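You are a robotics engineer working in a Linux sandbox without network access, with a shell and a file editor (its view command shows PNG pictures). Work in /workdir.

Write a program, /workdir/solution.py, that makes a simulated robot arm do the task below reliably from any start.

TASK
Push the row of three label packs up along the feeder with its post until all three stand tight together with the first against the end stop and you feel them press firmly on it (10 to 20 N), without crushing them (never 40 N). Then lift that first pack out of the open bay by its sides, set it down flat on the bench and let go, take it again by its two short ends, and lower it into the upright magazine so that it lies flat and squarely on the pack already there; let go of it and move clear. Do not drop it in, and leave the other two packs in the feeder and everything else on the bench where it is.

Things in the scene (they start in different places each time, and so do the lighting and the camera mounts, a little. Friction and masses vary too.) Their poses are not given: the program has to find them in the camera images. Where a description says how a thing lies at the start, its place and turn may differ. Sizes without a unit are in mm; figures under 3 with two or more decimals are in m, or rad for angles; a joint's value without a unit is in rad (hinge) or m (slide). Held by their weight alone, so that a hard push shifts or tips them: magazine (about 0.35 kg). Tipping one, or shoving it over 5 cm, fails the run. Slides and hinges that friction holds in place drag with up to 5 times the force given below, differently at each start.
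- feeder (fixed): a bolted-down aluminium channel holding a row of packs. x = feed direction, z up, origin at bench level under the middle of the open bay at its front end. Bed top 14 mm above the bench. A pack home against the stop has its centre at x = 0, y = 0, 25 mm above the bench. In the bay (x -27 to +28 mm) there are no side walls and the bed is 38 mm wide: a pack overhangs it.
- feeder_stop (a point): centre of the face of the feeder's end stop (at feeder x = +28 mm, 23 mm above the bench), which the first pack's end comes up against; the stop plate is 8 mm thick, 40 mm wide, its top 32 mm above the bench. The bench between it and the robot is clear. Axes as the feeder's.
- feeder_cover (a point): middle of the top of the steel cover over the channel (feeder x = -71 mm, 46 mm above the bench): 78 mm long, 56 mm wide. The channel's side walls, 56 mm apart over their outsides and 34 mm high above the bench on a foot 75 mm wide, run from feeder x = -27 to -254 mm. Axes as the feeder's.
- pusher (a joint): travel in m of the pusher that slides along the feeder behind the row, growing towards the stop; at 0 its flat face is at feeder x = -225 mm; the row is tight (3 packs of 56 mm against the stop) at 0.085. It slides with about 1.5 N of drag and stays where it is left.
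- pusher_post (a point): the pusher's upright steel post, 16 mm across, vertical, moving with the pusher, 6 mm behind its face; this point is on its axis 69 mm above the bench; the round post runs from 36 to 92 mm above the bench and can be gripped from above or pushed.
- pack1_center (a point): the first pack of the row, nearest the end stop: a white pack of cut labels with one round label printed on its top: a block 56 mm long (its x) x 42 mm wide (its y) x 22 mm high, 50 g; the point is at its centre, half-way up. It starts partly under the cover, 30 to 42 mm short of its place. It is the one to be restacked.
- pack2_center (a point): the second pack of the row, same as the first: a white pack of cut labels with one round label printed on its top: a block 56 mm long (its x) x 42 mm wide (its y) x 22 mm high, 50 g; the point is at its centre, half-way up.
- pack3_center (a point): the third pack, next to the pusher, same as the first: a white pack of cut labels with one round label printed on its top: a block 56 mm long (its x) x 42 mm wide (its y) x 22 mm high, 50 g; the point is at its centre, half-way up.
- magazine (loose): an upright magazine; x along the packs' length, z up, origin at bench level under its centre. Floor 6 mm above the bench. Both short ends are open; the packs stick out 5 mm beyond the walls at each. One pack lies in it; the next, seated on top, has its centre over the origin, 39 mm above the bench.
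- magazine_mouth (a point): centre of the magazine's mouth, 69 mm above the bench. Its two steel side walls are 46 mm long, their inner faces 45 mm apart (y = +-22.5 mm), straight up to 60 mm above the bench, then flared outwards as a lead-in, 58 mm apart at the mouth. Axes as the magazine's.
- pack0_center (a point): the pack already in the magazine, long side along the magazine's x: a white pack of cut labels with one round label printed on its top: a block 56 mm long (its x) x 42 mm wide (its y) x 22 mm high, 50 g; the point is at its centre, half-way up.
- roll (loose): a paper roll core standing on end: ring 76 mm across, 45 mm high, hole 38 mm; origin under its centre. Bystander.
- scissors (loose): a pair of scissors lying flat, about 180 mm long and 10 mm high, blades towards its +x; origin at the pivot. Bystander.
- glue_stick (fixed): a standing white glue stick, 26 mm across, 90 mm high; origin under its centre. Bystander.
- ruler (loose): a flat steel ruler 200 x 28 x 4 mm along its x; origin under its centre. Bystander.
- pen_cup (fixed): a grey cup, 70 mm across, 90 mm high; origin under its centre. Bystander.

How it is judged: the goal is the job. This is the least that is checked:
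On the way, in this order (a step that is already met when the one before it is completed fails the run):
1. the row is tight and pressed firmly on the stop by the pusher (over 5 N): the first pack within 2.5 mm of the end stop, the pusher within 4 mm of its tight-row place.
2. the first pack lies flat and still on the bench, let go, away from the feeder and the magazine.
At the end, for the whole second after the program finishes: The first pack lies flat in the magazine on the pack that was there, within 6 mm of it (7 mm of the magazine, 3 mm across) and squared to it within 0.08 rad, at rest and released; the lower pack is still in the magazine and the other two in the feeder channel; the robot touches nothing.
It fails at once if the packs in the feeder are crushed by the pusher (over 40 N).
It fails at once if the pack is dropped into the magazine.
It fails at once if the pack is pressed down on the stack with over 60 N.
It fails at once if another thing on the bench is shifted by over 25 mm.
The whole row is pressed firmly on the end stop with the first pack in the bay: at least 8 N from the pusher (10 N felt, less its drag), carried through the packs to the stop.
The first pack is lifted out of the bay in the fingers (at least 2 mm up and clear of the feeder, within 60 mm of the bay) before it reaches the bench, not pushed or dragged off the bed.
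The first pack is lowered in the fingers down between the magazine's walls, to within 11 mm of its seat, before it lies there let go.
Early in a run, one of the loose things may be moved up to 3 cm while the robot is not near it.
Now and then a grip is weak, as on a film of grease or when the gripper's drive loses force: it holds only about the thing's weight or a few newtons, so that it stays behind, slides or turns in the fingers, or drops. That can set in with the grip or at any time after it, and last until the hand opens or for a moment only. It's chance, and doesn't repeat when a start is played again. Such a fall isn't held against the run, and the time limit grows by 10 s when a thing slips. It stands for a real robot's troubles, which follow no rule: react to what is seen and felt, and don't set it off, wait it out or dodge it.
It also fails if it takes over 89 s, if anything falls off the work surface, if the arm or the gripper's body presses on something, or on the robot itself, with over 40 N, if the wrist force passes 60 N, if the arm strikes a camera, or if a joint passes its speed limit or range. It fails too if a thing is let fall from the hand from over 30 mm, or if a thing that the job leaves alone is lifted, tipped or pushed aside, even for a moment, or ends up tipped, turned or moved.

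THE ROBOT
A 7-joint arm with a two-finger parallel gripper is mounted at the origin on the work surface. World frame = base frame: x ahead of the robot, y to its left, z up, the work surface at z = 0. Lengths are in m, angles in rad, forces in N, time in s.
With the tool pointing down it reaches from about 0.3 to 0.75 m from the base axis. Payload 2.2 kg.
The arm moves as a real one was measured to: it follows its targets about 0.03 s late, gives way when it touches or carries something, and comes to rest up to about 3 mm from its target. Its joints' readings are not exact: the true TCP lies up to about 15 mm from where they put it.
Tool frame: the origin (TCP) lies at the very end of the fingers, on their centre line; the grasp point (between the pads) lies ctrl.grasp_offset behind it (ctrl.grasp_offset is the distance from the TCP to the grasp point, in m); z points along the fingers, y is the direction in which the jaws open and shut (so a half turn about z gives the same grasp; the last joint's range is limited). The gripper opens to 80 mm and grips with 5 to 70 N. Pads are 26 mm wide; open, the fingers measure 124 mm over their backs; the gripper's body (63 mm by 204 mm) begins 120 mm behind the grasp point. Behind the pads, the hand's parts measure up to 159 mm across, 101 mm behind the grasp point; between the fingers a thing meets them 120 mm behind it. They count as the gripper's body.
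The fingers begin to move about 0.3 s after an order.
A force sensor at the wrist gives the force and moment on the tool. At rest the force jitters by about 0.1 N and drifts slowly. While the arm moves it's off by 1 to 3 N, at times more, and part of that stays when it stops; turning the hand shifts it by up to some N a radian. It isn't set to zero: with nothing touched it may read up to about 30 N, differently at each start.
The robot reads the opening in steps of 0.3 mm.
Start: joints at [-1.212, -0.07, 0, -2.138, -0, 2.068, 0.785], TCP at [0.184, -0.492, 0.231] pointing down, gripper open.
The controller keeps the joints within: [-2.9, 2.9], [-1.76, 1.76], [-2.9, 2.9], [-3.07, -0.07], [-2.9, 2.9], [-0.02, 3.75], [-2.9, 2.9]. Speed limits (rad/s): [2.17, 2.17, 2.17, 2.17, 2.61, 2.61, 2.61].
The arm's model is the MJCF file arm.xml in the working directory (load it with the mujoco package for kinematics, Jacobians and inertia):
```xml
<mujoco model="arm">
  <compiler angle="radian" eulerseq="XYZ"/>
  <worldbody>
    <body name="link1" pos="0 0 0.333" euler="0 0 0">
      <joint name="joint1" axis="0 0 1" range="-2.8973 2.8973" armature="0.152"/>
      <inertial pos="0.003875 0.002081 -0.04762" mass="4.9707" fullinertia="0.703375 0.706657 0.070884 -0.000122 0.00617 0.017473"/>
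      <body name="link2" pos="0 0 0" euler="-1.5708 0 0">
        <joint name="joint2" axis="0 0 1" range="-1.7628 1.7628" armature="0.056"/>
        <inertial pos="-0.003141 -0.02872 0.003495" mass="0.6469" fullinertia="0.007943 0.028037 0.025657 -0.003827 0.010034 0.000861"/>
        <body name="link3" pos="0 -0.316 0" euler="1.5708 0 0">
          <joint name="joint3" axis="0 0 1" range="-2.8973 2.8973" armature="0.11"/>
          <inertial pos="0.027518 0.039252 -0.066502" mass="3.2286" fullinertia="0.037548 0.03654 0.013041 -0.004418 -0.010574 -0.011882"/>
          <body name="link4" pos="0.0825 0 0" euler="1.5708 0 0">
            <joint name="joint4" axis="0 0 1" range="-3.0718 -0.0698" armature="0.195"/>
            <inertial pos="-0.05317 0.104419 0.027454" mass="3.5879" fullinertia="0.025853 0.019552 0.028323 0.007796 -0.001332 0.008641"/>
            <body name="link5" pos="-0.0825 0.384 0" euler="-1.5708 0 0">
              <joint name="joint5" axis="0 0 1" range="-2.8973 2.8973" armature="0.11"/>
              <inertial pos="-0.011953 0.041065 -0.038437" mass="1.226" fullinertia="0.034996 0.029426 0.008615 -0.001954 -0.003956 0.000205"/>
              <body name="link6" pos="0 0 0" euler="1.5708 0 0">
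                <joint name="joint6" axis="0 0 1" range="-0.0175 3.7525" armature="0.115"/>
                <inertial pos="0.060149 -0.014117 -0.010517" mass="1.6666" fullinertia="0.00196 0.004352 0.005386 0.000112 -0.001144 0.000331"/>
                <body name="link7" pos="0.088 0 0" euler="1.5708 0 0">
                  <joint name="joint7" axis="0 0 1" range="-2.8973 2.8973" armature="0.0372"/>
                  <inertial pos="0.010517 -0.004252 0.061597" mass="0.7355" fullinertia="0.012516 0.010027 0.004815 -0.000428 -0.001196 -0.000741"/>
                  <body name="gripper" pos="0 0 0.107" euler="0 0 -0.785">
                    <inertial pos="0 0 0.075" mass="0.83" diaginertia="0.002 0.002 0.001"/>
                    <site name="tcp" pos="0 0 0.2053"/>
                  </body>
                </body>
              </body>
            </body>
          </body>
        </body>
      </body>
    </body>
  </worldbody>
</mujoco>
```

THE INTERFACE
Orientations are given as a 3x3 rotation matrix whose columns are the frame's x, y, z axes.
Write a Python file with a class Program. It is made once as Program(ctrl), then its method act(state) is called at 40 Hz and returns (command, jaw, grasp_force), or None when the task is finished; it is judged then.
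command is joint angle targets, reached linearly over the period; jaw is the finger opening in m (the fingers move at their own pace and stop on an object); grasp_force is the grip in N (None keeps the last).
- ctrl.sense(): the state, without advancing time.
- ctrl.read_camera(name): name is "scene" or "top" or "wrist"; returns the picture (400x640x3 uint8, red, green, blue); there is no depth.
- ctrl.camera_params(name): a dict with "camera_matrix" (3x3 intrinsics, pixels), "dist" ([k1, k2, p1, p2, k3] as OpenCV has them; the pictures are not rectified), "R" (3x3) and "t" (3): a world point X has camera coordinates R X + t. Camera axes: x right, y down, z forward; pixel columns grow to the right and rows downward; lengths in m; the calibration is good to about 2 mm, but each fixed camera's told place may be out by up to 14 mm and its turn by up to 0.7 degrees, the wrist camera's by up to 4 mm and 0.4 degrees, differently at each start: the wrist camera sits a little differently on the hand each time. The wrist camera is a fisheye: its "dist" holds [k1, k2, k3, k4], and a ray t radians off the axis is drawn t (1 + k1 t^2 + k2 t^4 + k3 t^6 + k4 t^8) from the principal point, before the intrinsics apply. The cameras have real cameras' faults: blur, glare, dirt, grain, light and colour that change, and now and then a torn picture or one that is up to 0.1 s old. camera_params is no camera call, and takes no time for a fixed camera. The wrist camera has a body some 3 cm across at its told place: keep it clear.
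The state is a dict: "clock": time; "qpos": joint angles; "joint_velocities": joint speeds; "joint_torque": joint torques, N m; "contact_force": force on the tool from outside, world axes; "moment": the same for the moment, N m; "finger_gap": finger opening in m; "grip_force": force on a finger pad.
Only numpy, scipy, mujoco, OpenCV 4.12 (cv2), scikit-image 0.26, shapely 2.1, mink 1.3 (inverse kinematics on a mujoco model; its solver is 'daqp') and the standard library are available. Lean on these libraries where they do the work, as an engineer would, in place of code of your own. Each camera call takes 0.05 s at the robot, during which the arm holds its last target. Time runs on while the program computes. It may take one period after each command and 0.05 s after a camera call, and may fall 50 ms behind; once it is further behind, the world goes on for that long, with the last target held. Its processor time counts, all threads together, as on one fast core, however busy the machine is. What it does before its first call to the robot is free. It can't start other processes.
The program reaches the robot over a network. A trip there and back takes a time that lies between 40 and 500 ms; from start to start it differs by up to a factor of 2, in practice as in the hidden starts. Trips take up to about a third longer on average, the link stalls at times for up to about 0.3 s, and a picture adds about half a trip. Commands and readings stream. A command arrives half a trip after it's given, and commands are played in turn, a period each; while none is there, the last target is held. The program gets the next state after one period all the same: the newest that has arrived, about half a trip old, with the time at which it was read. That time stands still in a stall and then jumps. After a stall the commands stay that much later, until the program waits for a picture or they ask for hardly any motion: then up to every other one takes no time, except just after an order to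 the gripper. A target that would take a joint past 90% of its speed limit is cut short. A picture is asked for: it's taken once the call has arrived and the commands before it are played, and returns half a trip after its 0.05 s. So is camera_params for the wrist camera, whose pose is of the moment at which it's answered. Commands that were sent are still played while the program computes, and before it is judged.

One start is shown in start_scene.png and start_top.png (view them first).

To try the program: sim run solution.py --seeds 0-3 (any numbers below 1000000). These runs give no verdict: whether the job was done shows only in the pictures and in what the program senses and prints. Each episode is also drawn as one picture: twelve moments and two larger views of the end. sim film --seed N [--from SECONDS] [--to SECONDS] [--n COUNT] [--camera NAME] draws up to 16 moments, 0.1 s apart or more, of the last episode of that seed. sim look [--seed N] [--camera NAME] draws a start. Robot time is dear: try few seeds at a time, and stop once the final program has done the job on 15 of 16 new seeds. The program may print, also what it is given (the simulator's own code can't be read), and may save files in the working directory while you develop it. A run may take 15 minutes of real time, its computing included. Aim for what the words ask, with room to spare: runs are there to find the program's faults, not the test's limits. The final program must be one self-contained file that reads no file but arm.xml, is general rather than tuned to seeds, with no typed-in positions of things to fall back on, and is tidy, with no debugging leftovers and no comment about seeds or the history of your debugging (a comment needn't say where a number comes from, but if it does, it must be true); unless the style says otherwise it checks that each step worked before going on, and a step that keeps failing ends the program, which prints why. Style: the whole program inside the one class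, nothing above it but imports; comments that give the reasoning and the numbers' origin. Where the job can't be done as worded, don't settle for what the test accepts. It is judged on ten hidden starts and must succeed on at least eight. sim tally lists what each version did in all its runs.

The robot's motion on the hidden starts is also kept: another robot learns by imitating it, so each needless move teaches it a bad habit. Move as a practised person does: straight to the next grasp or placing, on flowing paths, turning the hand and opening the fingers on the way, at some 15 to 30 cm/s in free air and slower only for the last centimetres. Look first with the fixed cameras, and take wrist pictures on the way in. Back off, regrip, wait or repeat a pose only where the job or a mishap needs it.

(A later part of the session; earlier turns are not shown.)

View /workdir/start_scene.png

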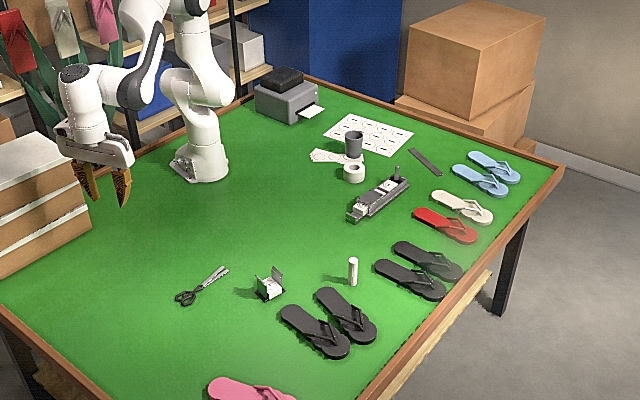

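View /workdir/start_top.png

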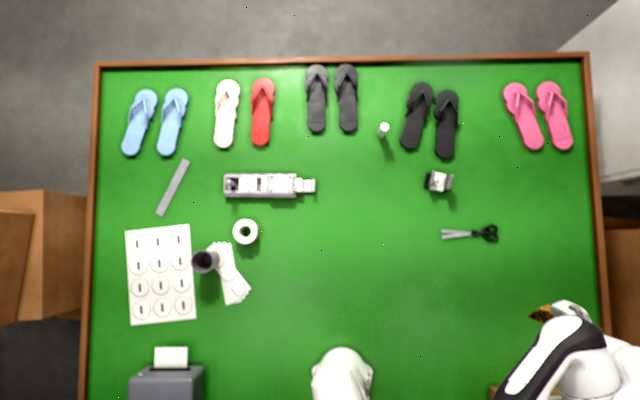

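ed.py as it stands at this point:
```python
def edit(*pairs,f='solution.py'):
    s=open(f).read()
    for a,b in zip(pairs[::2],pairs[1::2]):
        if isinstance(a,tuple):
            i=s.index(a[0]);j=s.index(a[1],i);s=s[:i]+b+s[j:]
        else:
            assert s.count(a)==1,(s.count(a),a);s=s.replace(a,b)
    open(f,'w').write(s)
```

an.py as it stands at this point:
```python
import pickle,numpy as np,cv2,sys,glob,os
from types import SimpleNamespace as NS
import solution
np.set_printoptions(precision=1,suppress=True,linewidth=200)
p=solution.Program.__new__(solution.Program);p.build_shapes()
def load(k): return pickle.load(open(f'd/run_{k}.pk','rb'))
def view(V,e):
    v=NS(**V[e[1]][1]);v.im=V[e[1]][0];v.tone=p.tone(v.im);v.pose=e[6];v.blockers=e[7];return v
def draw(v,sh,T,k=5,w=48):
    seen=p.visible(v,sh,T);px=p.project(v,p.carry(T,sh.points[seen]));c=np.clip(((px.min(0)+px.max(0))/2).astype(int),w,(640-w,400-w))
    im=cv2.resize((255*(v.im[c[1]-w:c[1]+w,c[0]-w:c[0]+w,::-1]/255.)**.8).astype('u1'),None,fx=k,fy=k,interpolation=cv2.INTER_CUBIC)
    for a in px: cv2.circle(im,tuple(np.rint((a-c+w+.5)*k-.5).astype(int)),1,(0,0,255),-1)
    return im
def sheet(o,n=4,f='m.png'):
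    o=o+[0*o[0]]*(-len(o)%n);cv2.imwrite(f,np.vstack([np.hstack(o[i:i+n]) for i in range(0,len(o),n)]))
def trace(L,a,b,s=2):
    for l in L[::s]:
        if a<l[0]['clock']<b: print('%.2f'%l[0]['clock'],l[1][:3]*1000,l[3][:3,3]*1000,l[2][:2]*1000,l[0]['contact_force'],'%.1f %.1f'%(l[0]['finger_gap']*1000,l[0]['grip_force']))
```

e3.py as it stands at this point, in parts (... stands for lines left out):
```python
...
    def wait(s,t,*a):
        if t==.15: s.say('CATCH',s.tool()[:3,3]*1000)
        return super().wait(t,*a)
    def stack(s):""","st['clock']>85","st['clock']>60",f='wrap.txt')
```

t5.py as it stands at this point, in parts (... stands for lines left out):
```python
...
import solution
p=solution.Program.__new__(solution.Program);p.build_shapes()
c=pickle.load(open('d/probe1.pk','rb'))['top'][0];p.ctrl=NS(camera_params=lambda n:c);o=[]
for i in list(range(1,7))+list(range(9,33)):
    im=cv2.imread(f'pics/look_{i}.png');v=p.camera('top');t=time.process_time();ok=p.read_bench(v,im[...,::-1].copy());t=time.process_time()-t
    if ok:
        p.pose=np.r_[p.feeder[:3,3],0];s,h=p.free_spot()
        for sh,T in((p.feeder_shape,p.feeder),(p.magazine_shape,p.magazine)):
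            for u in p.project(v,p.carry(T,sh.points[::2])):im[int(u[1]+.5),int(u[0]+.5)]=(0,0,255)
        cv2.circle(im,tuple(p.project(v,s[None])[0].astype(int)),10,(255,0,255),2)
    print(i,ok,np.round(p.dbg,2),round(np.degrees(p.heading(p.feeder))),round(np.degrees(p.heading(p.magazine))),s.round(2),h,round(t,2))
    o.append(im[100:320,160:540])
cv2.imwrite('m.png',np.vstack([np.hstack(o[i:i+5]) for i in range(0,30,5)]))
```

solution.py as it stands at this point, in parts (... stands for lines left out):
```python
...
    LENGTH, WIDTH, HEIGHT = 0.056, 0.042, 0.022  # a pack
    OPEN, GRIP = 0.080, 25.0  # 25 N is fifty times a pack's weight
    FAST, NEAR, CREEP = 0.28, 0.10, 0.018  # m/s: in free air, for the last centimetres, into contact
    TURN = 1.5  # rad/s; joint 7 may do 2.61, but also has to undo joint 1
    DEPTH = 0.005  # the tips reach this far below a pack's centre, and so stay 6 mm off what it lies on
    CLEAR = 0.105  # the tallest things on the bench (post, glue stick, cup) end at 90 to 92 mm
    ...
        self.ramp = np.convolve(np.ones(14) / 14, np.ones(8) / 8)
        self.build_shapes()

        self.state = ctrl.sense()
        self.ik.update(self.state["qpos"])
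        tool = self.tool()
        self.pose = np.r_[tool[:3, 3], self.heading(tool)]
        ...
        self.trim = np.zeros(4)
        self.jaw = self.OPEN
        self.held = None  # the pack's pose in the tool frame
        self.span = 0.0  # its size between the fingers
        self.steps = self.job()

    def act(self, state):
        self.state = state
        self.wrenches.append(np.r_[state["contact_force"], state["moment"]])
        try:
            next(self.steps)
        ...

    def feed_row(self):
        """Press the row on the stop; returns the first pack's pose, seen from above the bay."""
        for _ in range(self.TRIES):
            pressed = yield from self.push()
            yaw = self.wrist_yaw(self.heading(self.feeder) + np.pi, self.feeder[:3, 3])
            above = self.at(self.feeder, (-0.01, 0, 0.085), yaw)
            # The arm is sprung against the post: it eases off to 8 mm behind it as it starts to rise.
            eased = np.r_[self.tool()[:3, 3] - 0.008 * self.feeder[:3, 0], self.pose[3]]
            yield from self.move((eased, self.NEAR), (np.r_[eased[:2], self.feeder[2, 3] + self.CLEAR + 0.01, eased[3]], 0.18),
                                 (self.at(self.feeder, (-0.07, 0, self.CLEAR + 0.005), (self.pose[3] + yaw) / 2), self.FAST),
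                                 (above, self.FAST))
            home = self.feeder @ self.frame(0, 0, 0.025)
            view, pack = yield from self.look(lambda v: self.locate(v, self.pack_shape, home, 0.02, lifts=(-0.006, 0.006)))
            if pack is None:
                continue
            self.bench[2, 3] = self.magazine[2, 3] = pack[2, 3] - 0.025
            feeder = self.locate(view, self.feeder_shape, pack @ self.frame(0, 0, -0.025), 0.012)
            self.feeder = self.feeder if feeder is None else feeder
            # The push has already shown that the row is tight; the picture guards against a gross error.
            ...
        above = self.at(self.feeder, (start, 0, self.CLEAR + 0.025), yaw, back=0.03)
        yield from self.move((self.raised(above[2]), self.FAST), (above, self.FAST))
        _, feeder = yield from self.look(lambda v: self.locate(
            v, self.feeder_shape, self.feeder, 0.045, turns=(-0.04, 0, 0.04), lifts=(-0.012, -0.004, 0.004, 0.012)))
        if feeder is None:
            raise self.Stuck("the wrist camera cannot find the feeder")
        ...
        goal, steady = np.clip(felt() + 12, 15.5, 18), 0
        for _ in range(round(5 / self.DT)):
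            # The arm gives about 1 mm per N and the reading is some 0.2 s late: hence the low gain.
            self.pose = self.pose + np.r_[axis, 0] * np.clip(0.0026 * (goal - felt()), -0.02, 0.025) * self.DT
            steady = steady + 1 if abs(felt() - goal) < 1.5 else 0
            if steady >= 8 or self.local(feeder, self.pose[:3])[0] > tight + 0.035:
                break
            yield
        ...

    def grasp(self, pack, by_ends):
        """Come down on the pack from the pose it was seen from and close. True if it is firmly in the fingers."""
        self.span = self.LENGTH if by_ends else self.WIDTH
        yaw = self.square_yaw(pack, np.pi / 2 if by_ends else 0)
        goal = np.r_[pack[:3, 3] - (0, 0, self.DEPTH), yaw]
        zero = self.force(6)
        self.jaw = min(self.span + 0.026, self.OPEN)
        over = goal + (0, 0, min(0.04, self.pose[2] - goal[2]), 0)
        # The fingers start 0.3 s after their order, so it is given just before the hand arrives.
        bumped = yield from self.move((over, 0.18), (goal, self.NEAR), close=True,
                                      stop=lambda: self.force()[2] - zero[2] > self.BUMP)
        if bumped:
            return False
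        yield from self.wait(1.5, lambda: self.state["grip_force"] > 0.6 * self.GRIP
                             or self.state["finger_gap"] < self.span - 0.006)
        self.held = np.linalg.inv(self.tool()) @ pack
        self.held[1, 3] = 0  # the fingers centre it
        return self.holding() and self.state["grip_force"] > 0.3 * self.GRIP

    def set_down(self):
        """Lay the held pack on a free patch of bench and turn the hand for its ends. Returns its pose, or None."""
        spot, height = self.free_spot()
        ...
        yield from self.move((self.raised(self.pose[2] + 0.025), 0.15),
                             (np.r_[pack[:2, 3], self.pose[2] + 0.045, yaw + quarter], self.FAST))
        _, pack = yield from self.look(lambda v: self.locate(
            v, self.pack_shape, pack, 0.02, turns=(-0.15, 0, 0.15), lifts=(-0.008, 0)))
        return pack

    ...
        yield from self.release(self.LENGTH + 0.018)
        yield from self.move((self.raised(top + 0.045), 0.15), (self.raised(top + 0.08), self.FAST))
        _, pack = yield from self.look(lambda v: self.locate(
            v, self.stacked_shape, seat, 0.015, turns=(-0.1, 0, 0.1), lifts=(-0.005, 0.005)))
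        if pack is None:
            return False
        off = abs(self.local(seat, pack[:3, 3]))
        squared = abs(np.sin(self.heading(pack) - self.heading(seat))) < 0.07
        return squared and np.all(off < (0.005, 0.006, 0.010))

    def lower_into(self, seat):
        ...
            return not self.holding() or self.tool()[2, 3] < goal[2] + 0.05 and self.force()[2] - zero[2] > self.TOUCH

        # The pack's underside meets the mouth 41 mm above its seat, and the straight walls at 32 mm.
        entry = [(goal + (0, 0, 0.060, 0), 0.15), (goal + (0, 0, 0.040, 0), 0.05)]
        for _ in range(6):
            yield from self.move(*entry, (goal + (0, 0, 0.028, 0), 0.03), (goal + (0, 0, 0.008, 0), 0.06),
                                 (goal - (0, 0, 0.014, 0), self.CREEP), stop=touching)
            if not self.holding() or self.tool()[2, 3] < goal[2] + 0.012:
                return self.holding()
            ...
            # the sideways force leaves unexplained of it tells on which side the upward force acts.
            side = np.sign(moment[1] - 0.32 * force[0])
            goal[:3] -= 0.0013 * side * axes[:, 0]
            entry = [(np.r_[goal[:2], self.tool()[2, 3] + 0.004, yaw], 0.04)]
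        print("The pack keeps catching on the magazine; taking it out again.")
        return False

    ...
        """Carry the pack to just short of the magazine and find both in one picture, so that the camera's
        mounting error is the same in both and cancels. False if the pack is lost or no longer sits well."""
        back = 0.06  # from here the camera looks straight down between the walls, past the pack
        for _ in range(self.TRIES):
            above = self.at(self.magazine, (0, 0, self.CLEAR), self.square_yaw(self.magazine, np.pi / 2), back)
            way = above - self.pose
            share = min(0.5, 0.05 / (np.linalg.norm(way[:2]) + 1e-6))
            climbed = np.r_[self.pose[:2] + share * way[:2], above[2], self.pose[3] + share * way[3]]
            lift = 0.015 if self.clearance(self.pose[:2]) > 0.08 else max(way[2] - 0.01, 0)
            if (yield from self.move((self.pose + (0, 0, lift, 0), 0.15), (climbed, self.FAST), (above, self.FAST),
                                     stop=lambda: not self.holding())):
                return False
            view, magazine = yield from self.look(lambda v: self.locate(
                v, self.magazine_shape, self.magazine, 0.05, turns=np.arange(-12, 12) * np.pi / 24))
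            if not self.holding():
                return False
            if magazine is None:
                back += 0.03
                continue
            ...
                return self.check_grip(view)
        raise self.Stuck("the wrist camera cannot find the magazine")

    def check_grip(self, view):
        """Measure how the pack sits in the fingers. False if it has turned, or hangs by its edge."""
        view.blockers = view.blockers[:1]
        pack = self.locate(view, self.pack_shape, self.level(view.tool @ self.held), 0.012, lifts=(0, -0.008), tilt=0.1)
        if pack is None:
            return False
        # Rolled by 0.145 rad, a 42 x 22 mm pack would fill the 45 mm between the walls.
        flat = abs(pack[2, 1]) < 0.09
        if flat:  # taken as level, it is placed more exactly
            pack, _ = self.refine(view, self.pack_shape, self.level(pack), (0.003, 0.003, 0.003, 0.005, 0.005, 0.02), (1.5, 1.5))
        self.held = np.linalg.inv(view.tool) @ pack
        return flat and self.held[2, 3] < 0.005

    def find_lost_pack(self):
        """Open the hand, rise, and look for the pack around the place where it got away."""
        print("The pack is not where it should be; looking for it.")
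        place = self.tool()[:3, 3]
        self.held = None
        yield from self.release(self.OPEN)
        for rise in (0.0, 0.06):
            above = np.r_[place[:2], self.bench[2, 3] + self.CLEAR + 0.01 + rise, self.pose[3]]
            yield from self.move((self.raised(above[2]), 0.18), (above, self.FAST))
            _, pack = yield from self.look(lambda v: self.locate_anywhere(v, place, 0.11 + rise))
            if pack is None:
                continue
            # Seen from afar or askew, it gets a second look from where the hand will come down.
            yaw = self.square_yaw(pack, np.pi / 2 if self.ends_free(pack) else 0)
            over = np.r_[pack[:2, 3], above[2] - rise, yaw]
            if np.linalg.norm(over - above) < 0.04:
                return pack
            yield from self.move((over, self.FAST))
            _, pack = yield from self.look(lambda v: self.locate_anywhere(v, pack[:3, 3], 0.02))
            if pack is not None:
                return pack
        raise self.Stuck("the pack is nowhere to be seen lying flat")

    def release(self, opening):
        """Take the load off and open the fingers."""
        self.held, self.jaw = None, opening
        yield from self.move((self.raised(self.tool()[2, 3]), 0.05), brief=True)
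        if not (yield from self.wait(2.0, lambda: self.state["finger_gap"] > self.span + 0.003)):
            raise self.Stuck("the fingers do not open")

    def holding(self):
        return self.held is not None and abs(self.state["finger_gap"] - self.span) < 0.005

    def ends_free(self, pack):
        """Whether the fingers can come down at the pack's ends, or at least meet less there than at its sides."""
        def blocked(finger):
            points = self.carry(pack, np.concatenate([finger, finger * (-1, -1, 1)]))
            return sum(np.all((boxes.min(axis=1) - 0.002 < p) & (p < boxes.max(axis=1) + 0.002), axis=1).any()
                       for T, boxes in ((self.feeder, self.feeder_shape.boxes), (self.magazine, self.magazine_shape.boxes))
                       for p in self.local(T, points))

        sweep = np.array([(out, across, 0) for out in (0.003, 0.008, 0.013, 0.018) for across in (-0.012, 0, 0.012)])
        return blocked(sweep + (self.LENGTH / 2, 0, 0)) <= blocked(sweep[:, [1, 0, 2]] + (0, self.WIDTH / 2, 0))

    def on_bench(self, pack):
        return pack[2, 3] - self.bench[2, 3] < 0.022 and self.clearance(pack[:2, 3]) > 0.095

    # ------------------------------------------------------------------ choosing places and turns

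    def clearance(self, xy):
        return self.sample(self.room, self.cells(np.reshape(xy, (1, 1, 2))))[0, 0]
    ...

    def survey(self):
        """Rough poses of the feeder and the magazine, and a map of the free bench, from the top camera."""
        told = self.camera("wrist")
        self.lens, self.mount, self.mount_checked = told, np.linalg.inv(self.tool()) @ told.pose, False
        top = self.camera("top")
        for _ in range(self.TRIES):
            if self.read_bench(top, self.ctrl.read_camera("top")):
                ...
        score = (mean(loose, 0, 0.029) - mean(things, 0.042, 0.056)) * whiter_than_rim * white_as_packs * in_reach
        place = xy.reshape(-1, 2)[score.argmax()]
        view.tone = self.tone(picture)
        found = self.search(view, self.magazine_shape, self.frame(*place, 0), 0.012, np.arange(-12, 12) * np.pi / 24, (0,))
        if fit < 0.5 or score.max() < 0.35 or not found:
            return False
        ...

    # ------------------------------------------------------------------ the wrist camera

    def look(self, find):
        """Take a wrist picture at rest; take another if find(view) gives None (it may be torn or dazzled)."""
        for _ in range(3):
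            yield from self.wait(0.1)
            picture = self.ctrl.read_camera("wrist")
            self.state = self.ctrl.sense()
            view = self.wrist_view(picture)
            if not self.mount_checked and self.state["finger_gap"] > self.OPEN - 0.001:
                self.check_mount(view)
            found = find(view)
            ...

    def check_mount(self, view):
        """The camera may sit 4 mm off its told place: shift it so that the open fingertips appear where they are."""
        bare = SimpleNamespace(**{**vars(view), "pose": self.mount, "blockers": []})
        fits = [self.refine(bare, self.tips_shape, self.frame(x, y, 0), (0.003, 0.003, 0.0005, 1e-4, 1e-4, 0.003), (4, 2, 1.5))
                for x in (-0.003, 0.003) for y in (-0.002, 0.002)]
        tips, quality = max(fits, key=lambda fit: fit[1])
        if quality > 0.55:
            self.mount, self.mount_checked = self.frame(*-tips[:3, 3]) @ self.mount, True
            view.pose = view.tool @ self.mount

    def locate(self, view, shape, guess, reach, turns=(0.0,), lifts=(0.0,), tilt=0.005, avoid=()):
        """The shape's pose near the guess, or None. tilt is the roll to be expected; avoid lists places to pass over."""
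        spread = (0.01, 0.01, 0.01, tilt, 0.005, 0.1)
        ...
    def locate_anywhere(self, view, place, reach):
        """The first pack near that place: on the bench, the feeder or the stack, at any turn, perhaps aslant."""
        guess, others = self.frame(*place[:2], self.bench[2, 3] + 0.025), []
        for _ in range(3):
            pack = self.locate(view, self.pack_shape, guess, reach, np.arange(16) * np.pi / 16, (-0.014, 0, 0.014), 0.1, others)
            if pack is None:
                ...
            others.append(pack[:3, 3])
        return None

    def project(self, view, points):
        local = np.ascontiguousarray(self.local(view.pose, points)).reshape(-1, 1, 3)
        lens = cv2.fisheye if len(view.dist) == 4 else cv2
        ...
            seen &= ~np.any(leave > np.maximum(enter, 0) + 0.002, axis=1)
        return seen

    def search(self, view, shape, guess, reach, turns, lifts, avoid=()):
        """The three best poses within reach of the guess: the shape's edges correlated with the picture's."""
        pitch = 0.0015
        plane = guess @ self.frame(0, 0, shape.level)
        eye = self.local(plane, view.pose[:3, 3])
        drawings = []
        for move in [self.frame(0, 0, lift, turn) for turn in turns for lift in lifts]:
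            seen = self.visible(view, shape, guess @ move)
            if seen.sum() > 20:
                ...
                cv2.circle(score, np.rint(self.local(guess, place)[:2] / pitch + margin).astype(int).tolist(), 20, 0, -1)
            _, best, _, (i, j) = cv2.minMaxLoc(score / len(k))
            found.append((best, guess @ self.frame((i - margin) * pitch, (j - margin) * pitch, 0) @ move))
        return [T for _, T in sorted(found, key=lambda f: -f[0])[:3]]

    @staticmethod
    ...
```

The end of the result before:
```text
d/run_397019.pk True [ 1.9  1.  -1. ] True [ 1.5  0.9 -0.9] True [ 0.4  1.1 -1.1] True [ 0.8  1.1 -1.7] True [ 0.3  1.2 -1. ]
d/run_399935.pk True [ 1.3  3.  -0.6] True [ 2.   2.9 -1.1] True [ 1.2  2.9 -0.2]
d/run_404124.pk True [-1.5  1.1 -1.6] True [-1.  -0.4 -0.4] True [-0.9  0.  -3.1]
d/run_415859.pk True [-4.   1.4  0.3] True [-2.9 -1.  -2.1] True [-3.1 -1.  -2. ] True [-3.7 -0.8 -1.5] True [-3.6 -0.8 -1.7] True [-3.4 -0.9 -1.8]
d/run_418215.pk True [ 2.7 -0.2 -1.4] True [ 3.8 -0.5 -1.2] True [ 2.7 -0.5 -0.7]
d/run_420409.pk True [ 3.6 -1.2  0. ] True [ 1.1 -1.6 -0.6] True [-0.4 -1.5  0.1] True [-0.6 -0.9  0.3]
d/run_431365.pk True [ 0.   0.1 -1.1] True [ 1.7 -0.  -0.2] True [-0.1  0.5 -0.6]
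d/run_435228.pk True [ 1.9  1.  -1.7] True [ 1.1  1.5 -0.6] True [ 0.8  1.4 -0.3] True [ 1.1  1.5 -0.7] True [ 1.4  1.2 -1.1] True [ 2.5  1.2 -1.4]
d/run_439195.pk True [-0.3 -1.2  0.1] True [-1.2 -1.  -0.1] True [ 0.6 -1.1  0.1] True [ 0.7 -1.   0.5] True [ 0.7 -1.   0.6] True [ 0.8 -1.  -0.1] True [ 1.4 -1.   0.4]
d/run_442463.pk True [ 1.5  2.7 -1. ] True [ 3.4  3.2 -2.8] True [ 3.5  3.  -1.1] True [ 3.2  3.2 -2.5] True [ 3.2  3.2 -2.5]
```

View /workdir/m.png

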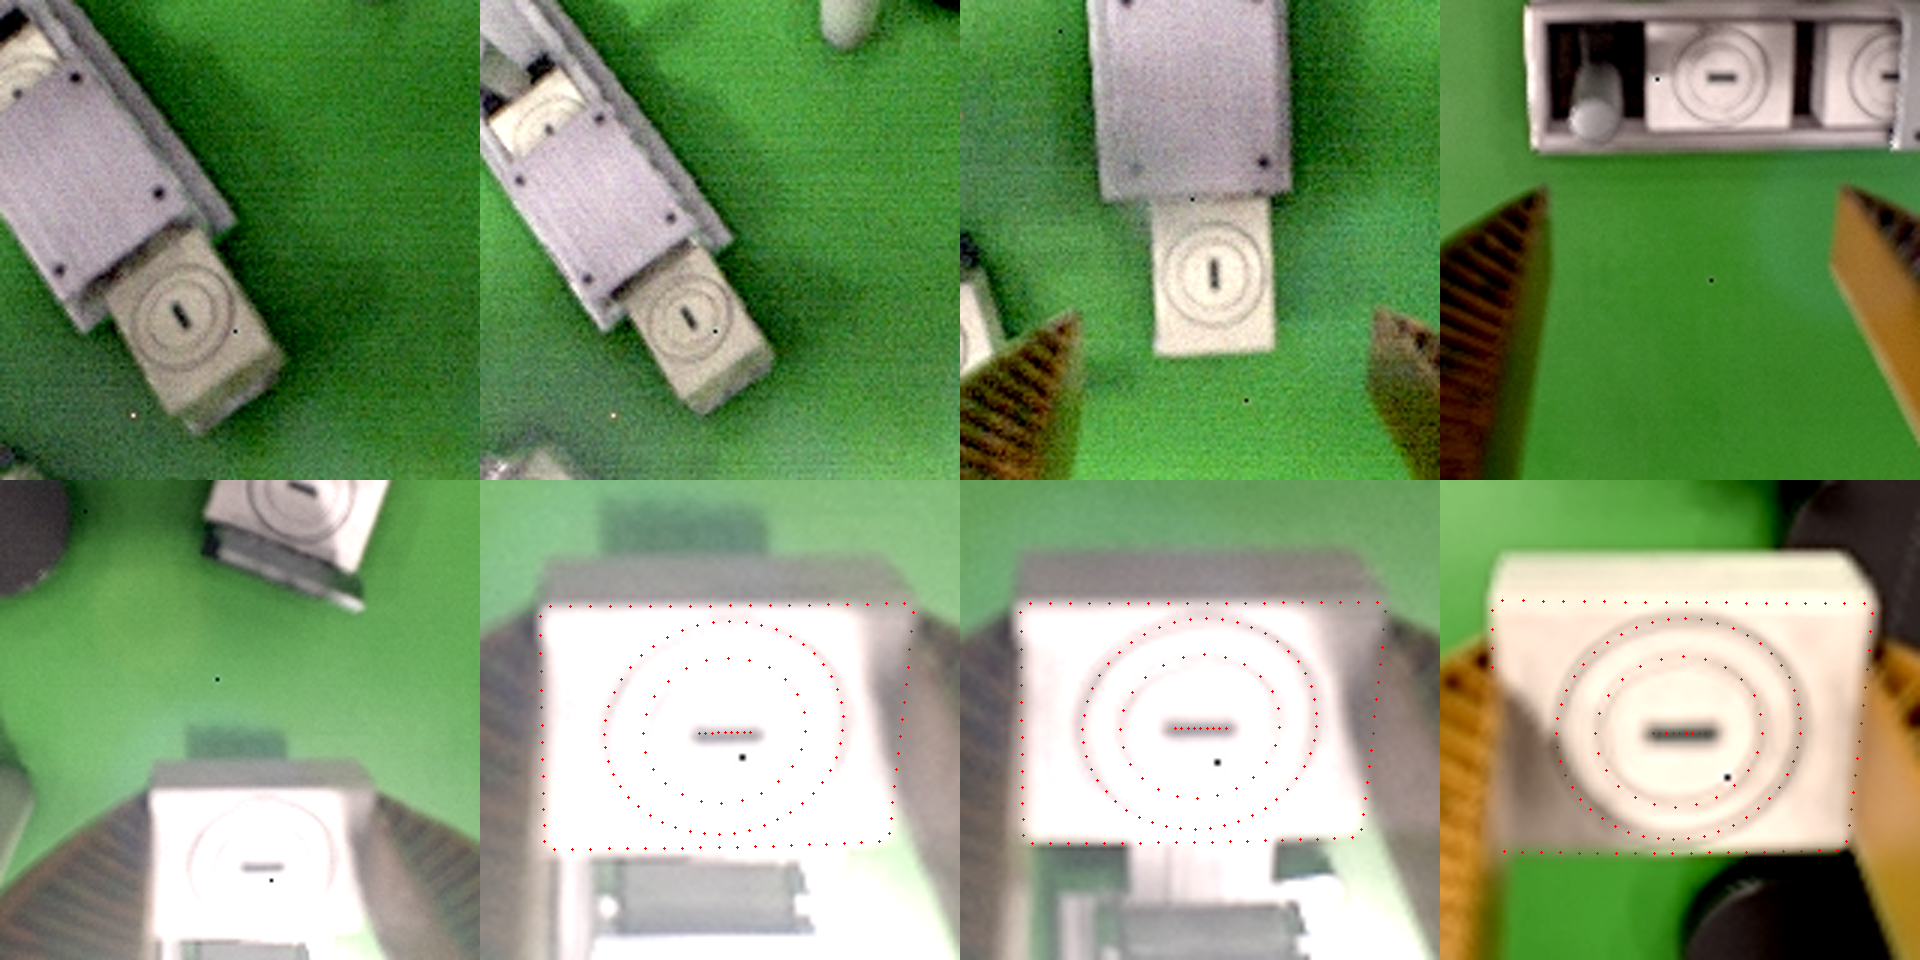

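```bash
cd /workdir; cat > e4.py <<'E'
from ed import edit
edit(
# state
'''        self.span = 0.0  # its size between the fingers
''','''        self.span = 0.0  # its size between the fingers
        self.last_known = None  # where the pack was last seen or felt
''',
'''        self.state = state
        self.wrenches''','''        self.fresh, self.state = state["clock"] > self.state["clock"], state
        if self.holding():
            self.last_known = self.tool()[:3, 3]
        self.wrenches''',
'''        self.ik.update(self.state["qpos"])''','''        self.fresh = True  # false while the link stalls
        self.ik.update(self.state["qpos"])''',
('''            self.pose = self.pose + np.r_[axis, 0]''','''            if steady >= 8'''),
'''            if self.fresh:
                self.pose = self.pose + np.r_[axis, 0] * np.clip(0.0024 * (goal - felt()), -0.02, 0.025) * self.DT
                steady = steady + 1 if abs(felt() - goal) < 1.5 else 0
''',
# grasp
'''        self.span = self.LENGTH if by_ends else self.WIDTH
''','''        self.span, self.last_known = self.LENGTH if by_ends else self.WIDTH, pack[:3, 3]
''',
("        over = goal + (0, 0, min(0.04","        # The fingers start"),
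'''        # Any way across is made high up, so that the last 4 cm go straight down.
        over = np.r_[goal[:2], min(self.pose[2], goal[2] + 0.04 + 2 * np.linalg.norm((goal - self.pose)[:2])), yaw]
''',
("        yield from self.wait(1.5, lambda","    def set_down"),
'''        for _ in range(self.TRIES):
            self.jaw = 0.0
            yield from self.wait(1.5, lambda: self.state["grip_force"] > 0.5 or self.empty())
            yield from self.wait(0.35, lambda: self.state["grip_force"] > 0.6 * self.GRIP or self.empty())
            if self.empty():
                return False
            if self.state["grip_force"] > 5:
                self.held = np.linalg.inv(self.tool()) @ pack
                self.held[1, 3] = 0  # the fingers centre it
                return True
            print("The grip feels weak; taking hold again.")
            yield from self.release(self.span + 0.012)
        return False

''',
"return squared and np.all","self.last_known = pack[:3, 3]\n        return squared and np.all",
'''        if pack is None:
            return False
        off''','''        if pack is None:
            print("The picture is too poor to confirm it, but the pack was felt to land at the height of its seat.")
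            return True
        off''',
'''            entry = [(np.r_[goal[:2], self.tool()[2, 3] + 0.004, yaw], 0.04)]
''','''            yield from self.move((np.r_[goal[:2], self.tool()[2, 3] + 0.003, yaw], 0.04), brief=True)
            yield from self.wait(0.6, lambda: not touching())
            entry = []
''',
"yield from self.move(*entry, (goal + (0, 0, 0.028, 0), 0.03), (goal + (0, 0, 0.008, 0), 0.06),\n                                 (goal - (0, 0, 0.014, 0), self.CREEP), stop=touching)",
"""legs = [(goal + (0, 0, above, 0), speed) for above, speed in entry + rest if goal[2] + above < self.pose[2]]
            yield from self.move(*legs, stop=touching)""",
"entry = [(goal + (0, 0, 0.060, 0), 0.15), (goal + (0, 0, 0.040, 0), 0.05)]","""entry = [(min(0.060, self.pose[2] - goal[2] - 0.001), 0.15), (0.040, 0.05)]  # height above the seat, speed
        rest = [(0.028, 0.03), (0.008, 0.06), (-0.014, self.CREEP)]""",
("    def check_grip","    def ends_free"),
'''    def check_grip(self, view):
        """Measure how the pack sits in the fingers. False if it has turned, or hangs by its edge."""
        view.blockers = view.blockers[:1]
        expected = self.level(view.tool @ self.held)
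        # So near the camera, glare often washes the label out; the outline will do, as the place is known.
        pack = self.locate(view, self.pack_shape, expected, 0.012, self.poses(lifts=(0, -0.008)), tilt=(0.05, 0.005), good=0.3)
        if pack is None:
            return False
        # Rolled by 0.145 rad, a 42 x 22 mm pack would fill the 45 mm between the walls.
        flat = abs(pack[2, 1]) < 0.1
        if flat:  # taken as level, it is placed more exactly
            pack, _ = self.refine(view, self.pack_shape, self.level(pack), (0.003, 0.003, 0.003, 0.005, 0.005, 0.02), (1.5, 1.5))
            if np.linalg.norm((pack - expected)[:3, 3]) < 0.005:  # it has not moved: two measurements of one thing
                pack[:3, 3] = (pack + expected)[:3, 3] / 2
        self.held = np.linalg.inv(view.tool) @ pack
        return flat and self.held[2, 3] < 0.005

    def find_lost_pack(self):
        """Open the hand, rise, and look for the pack around the place where it got away."""
        print("The pack is not where it should be; looking for it.")
        if self.held is not None:
            # It may only have shifted, and been caught again: then it must not be let go of in the air.
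            yield from self.wait(0.6, lambda: self.empty() or self.holding())
            pack = (yield from self.set_down()) if self.holding() else None
            if pack is not None:
                return pack
        if not self.empty():
            yield from self.release(self.OPEN)
        self.held, self.jaw = None, self.OPEN
        place = self.frame(*self.last_known[:2], self.bench[2, 3])
        for wider in (0.0, 0.04, 0.08):
            above = self.at(place, (0, 0, self.CLEAR + 0.01 + wider), self.pose[3], back=wider)
            yield from self.move((self.raised(place[2, 3] + self.CLEAR - 0.01), 0.18), (above, self.FAST))
            _, pack = yield from self.look(lambda v: self.locate_anywhere(v, place, 0.07 + wider), tries=1)
            if pack is None:
                continue
            if wider == 0 and np.linalg.norm((pack - place)[:2, 3]) < 0.05:
                return pack
            # Seen only from afar, it gets a second look on the way in.
            yaw = self.square_yaw(pack, np.pi / 2 if self.ends_free(pack) else 0)
            yield from self.move((np.r_[pack[:2, 3], place[2, 3] + self.CLEAR, yaw], self.FAST))
            _, pack = yield from self.look(lambda v: self.locate_anywhere(v, pack, 0.02))
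            if pack is not None:
                return pack
        raise self.Stuck("the pack is nowhere to be seen with its label up")

    def release(self, opening):
        """Take the load off and open the fingers."""
        self.held, self.jaw = None, opening
        yield from self.move((self.raised(self.tool()[2, 3]), 0.05), brief=True)
        if not (yield from self.wait(2.0, lambda: self.state["finger_gap"] > self.span + 0.003)):
            raise self.Stuck("the fingers do not open")

    def empty(self):
        return self.state["finger_gap"] < 0.015  # less than any side of a pack

    def holding(self):
        if self.held is None or self.empty():
            return False
        return abs(self.state["finger_gap"] - self.span) < 0.005 or self.state["grip_force"] > 1

''',
# look / locate api
"def look(self, find):","def look(self, find, tries=3):",
'''        for _ in range(3):
            yield from self.wait(0.1)''','''        for _ in range(tries):
            yield from self.wait(0.1)''',
'''not self.mount_checked and self.state''','''self.state''',
'''        self.lens, self.mount, self.mount_checked = told, np.linalg.inv(self.tool()) @ told.pose, False
        top''','''        self.mount = self.told_mount = np.linalg.inv(self.tool()) @ self.lens.pose
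        self.tip_fits = []
        top''',
'''told = self.camera("wrist")''','''self.lens = self.camera("wrist")''',
'''"pose": self.mount,''','''"pose": self.told_mount,''',
'''            self.mount, self.mount_checked = self.frame(*-tips[:3, 3]) @ self.mount, True
''','''            self.tip_fits.append((tips[:3, 3], quality ** 8))  # a clean outline counts for much more than a cluttered one
            shifts, weights = zip(*self.tip_fits)
            self.mount = self.frame(*-np.average(shifts, axis=0, weights=weights)) @ self.told_mount
''',
("    def locate(self","    def project"),
'''    def poses(self, turns=(0.0,), lifts=(0.0,), roll=0.0, pitch=0.0):
        """Poses for a search to try, relative to its guess."""
        lean = np.eye(4)
        lean[:3, :3] = Rotation.from_rotvec((roll, pitch, 0)).as_matrix()
        return [self.frame(0, 0, lift, turn) @ lean for turn in turns for lift in lifts]

    def locate(self, view, shape, guess, reach, moves, tilt=None, good=GOOD, avoid=()):
        """The shape's pose near the guess, or None. It is level, unless tilt gives the roll and pitch to be expected."""
        spread = (0.01, 0.01, 0.01, *(tilt or (0.005, 0.005)), 0.1)
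        fits = [self.refine(view, shape, T, spread) for T in self.search(view, shape, guess, reach, moves, avoid)]
        if not fits:
            return None
        T, quality = self.refine(view, shape, max(fits, key=lambda fit: fit[1])[0], spread, (1.5, 1.5))
        self.quality = quality
        if quality < good:
            return None
        return T if tilt else self.level(T)

    def locate_anywhere(self, view, place, reach):
        """The first pack near that place: lying at any turn, or leaning on the stop or in the magazine's mouth."""
        guess, others = self.frame(*place[:2, 3], self.bench[2, 3] + 0.025), []
        turns = np.arange(28) * np.pi / 14
        moves = (self.poses(turns[:14], (-0.014, 0, 0.014)) + self.poses(turns, (0.005,), pitch=0.35)
                 + self.poses(turns, (0.03,), roll=0.5))
        for _ in range(3):
            pack = self.locate(view, self.pack_shape, guess, reach, moves, tilt=(0.1, 0.1), avoid=others)
            if pack is None:
                return None
            x, y, z = self.local(self.feeder, pack[:3, 3])
            in_channel = -0.25 < x < -0.04 and abs(y) < 0.02 and z < 0.036
            lower_pack = np.linalg.norm((pack - self.magazine)[:2, 3]) < 0.04 and pack[2, 3] < self.magazine[2, 3] + 0.028
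            if not in_channel and not lower_pack:
                return self.level(pack)
            others.append(pack[:3, 3])
        return None

''',
"reach, turns, lifts, avoid=()):","reach, moves, avoid=()):",
"for move in [self.frame(0, 0, lift, turn) for turn in turns for lift in lifts]:","for move in moves:",
'''"""The three best poses within reach of the guess: the shape's edges correlated with the picture's."""''',
'''"""The best poses within reach of the guess, but not within 3 cm of a place to avoid. For each move, the
        shape's edges are correlated with the picture's, both redrawn on one level plane."""''',
"key=lambda f: -f[0])[:3]]","key=lambda f: -f[0])[:4]]",
"home, 0.02, lifts=(-0.006, 0.006))","home, 0.02, self.poses(lifts=(-0.006, 0.006)))",
"pack @ self.frame(0, 0, -0.025), 0.012)","pack @ self.frame(0, 0, -0.025), 0.012, self.poses())",
"0.045, turns=(-0.04, 0, 0.04), lifts=(-0.012, -0.004, 0.004, 0.012))","0.045, self.poses((-0.04, 0, 0.04), (-0.012, -0.004, 0.004, 0.012)))",
"pack, 0.02, turns=(-0.15, 0, 0.15), lifts=(-0.008, 0))","pack, 0.02, self.poses((-0.15, 0, 0.15), (-0.012, -0.006, 0)))",
"0.015, turns=(-0.1, 0, 0.1), lifts=(-0.005, 0.005))","0.015, self.poses((-0.1, 0, 0.1), (-0.005, 0.005)))",
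"0.05, turns=np.arange(-12, 12) * np.pi / 24)","0.05, self.poses(np.arange(-12, 12) * np.pi / 24))",
"0.012, np.arange(-12, 12) * np.pi / 24, (0,))","0.012, self.poses(np.arange(-12, 12) * np.pi / 24))",
"TURN = 1.5","TURN = 1.7",
)
edit("s.mount_checked,(s.mount-m)","(s.mount-s.told_mount)","st['clock']>60","st['clock']>50",f='wrap.txt')
edit("        if f in('aim+','aim-'): seat","        if f in('aim+','aim-') and not hasattr(s,'aimed'): s.aimed=1; seat",
"if f in('aim+','aim-'): s.magazine","if f in('aim+','aim-') and not hasattr(s,'aimed'): s.magazine",".0035 if f=='aim+' else -.0035",".004 if f=='aim+' else -.004",f='fault.txt')
E
python e4.py; cat > t10.py <<'E'
from an import *
import time
for k in(439195,435228,397019,415859,442463):
    L,V,E=load(k);fe=[e for e in E[1:] if e[0]=='feeder_shape'][1][5];ma=[e for e in E[1:] if e[0]=='magazine_shape'][0][5]
    p.feeder,p.magazine,p.bench=fe,ma,p.frame(0,0,fe[2,3]-.002)
    for e in E[1:]:
        if len(e[3])>3:
            t=time.time();v=view(V,e);T=p.locate_anywhere(v,e[2] if k!=439195 else fe,.07);print(k,e[1],None if T is None else T[:3,3]*1000,round(p.quality,2),None if e[5] is None else e[5][:3,3]*1000,T is not None and p.ends_free(T),round(time.time()-t,2))
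E
python t10.py
for s in $(seq 31 90); do sim look --seed $s --camera top >/dev/null; done; ls pics/look* | wc -l
sed -i 's/list(range(1,7))+list(range(9,33))/range(33,93)/; s/range(0,30,5)\]/range(0,60,6)]/; s/o\[i:i+5\]/o[i:i+6]/; s/im\[100:320,160:540\]/im[110:300,170:520]/' t5.py; python t5.py | awk '{printf "%s %s %s %s %s %s | ",$1,$2,$3,$4,$5,$6} NR%4==0{print ""}'
```

View /workdir/m.png

```text
439195 2 [ 571.3 -104.8   39.9] 0.84 None False 0.29
439195 3 [ 571.4 -104.9   40.3] 0.84 None False 0.27
439195 4 [ 571.7 -105.5   42.3] 0.81 None False 0.26
439195 5 [ 571.9 -104.8   39.9] 0.83 [570.4 -98.   15.9] False 0.26
439195 6 [ 569.8 -103.9   40.8] 0.81 [572.6 -98.6  45.8] False 0.26
435228 2 [516.8  46.2  30.6] 0.83 [517.   44.4  26.7] False 0.24
435228 3 [516.9  45.8  29.8] 0.86 [517.4  44.1  25.7] False 0.25
435228 6 [ 567.1 -173.8   42.5] 0.82 [ 567.4 -173.8   42.8] True 0.22
397019 3 [591.6   5.1  10.9] 0.89 [591.7   4.9  11.3] True 0.22
397019 4 [591.8   4.7  10.9] 0.89 [591.6   4.7  10.7] True 0.25
415859 2 [478.6 148.9  22.7] 0.94 [478.7 147.3  19.2] False 0.24
415859 4 [518.3  15.6   4.5] 0.9 [518.2  15.6   4.2] True 0.26
415859 5 [518.6  14.5   5.7] 0.9 [518.3  14.5   4.9] True 0.27
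442463 11 [ 587.5 -306.7    9.1] 0.87 [ 587.  -306.8    8.7] True 0.27
92
33 True [0.87 0.9 ] -93 | 34 True [0.8 0.61] -95 -53 | 35 True [0.84 0.88] -99 -7 | 36 True [0.78 0.81] -89 -23 | 
37 True [0.84 0.91] -77 7 | 38 True [0.86 0.94] -95 23 | 39 True [0.88 0.86] -84 0 | 40 True [0.82 0.83] -89 -7 | 
41 True [0.78 0.73] -96 15 | 42 True [0.86 0.92] -103 -15 | 43 True [0.82 0.9 ] -81 | 44 True [0.85 0.95] -87 15 | 
45 True [0.79 0.9 ] -81 | 46 True [0.71 0.79] -76 -15 | 47 True [0.8 0.9] -81 -30 | 48 True [0.81 0.91] -87 -15 | 
49 True [0.67 0.81] -100 0 | 50 True [0.82 0.88] -87 -23 | 51 True [0.84 0.96] -87 15 | 52 True [0.81 0.89] -77 -7 | 
53 True [0.85 0.86] -100 7 | 54 True [0.85 0.91] -105 0 | 55 True [0.8 0.88] -78 -7 | 56 True [0.85 0.93] -89 0 | 
57 True [0.86 0.87] -99 -7 | 58 True [0.88 0.94] -82 -7 | 59 True [0.73 0.77] -94 23 | 60 True [0.86 0.92] -100 0 | 
61 True [0.83 0.93] -96 -15 | 62 True [0.84 0.92] -78 -15 | 63 True [0.86 0.91] -86 23 | 64 True [0.84 0.96] -96 15 | 
65 True [0.88 0.92] -90 -7 | 66 True [0.83 0.94] -95 7 | 67 True [0.79 0.78] -100 0 | 68 True [0.81 0.74] -87 -15 | 
69 True [0.84 0.85] -98 7 | 70 True [0.84 0.91] -85 -7 | 71 True [0.83 0.91] -85 -23 | 72 True [0.84 0.83] -78 -15 | 
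73 True [0.8 0.77] -86 15 | 74 True [0.82 0.93] -103 15 | 75 True [0.87 0.93] -78 23 | 76 True [0.8 0.9] -87 -15 | 
77 True [0.82 0.83] -85 15 | 78 True [0.79 0.91] -85 7 | 79 True [0.86 0.96] -98 -7 | 80 True [0.82 0.9 ] -81 | 
81 True [0.84 0.86] -105 7 | 82 True [0.88 0.94] -90 -23 | 83 True [0.84 0.95] -86 -7 | 84 True [0.8 0.88] -80 7 | 
85 True [0.81 0.93] -95 15 | 86 True [0.82 0.82] -81 7 | 87 True [0.87 0.91] -90 15 | 88 True [0.87 0.84] -94 7 | 
89 True [0.85 0.91] -90 -23 | 90 True [0.86 0.89] -87 -7 | 91 True [0.83 0.93] -105 7 | 92 True [0.86 0.95] -93 -7 |
```

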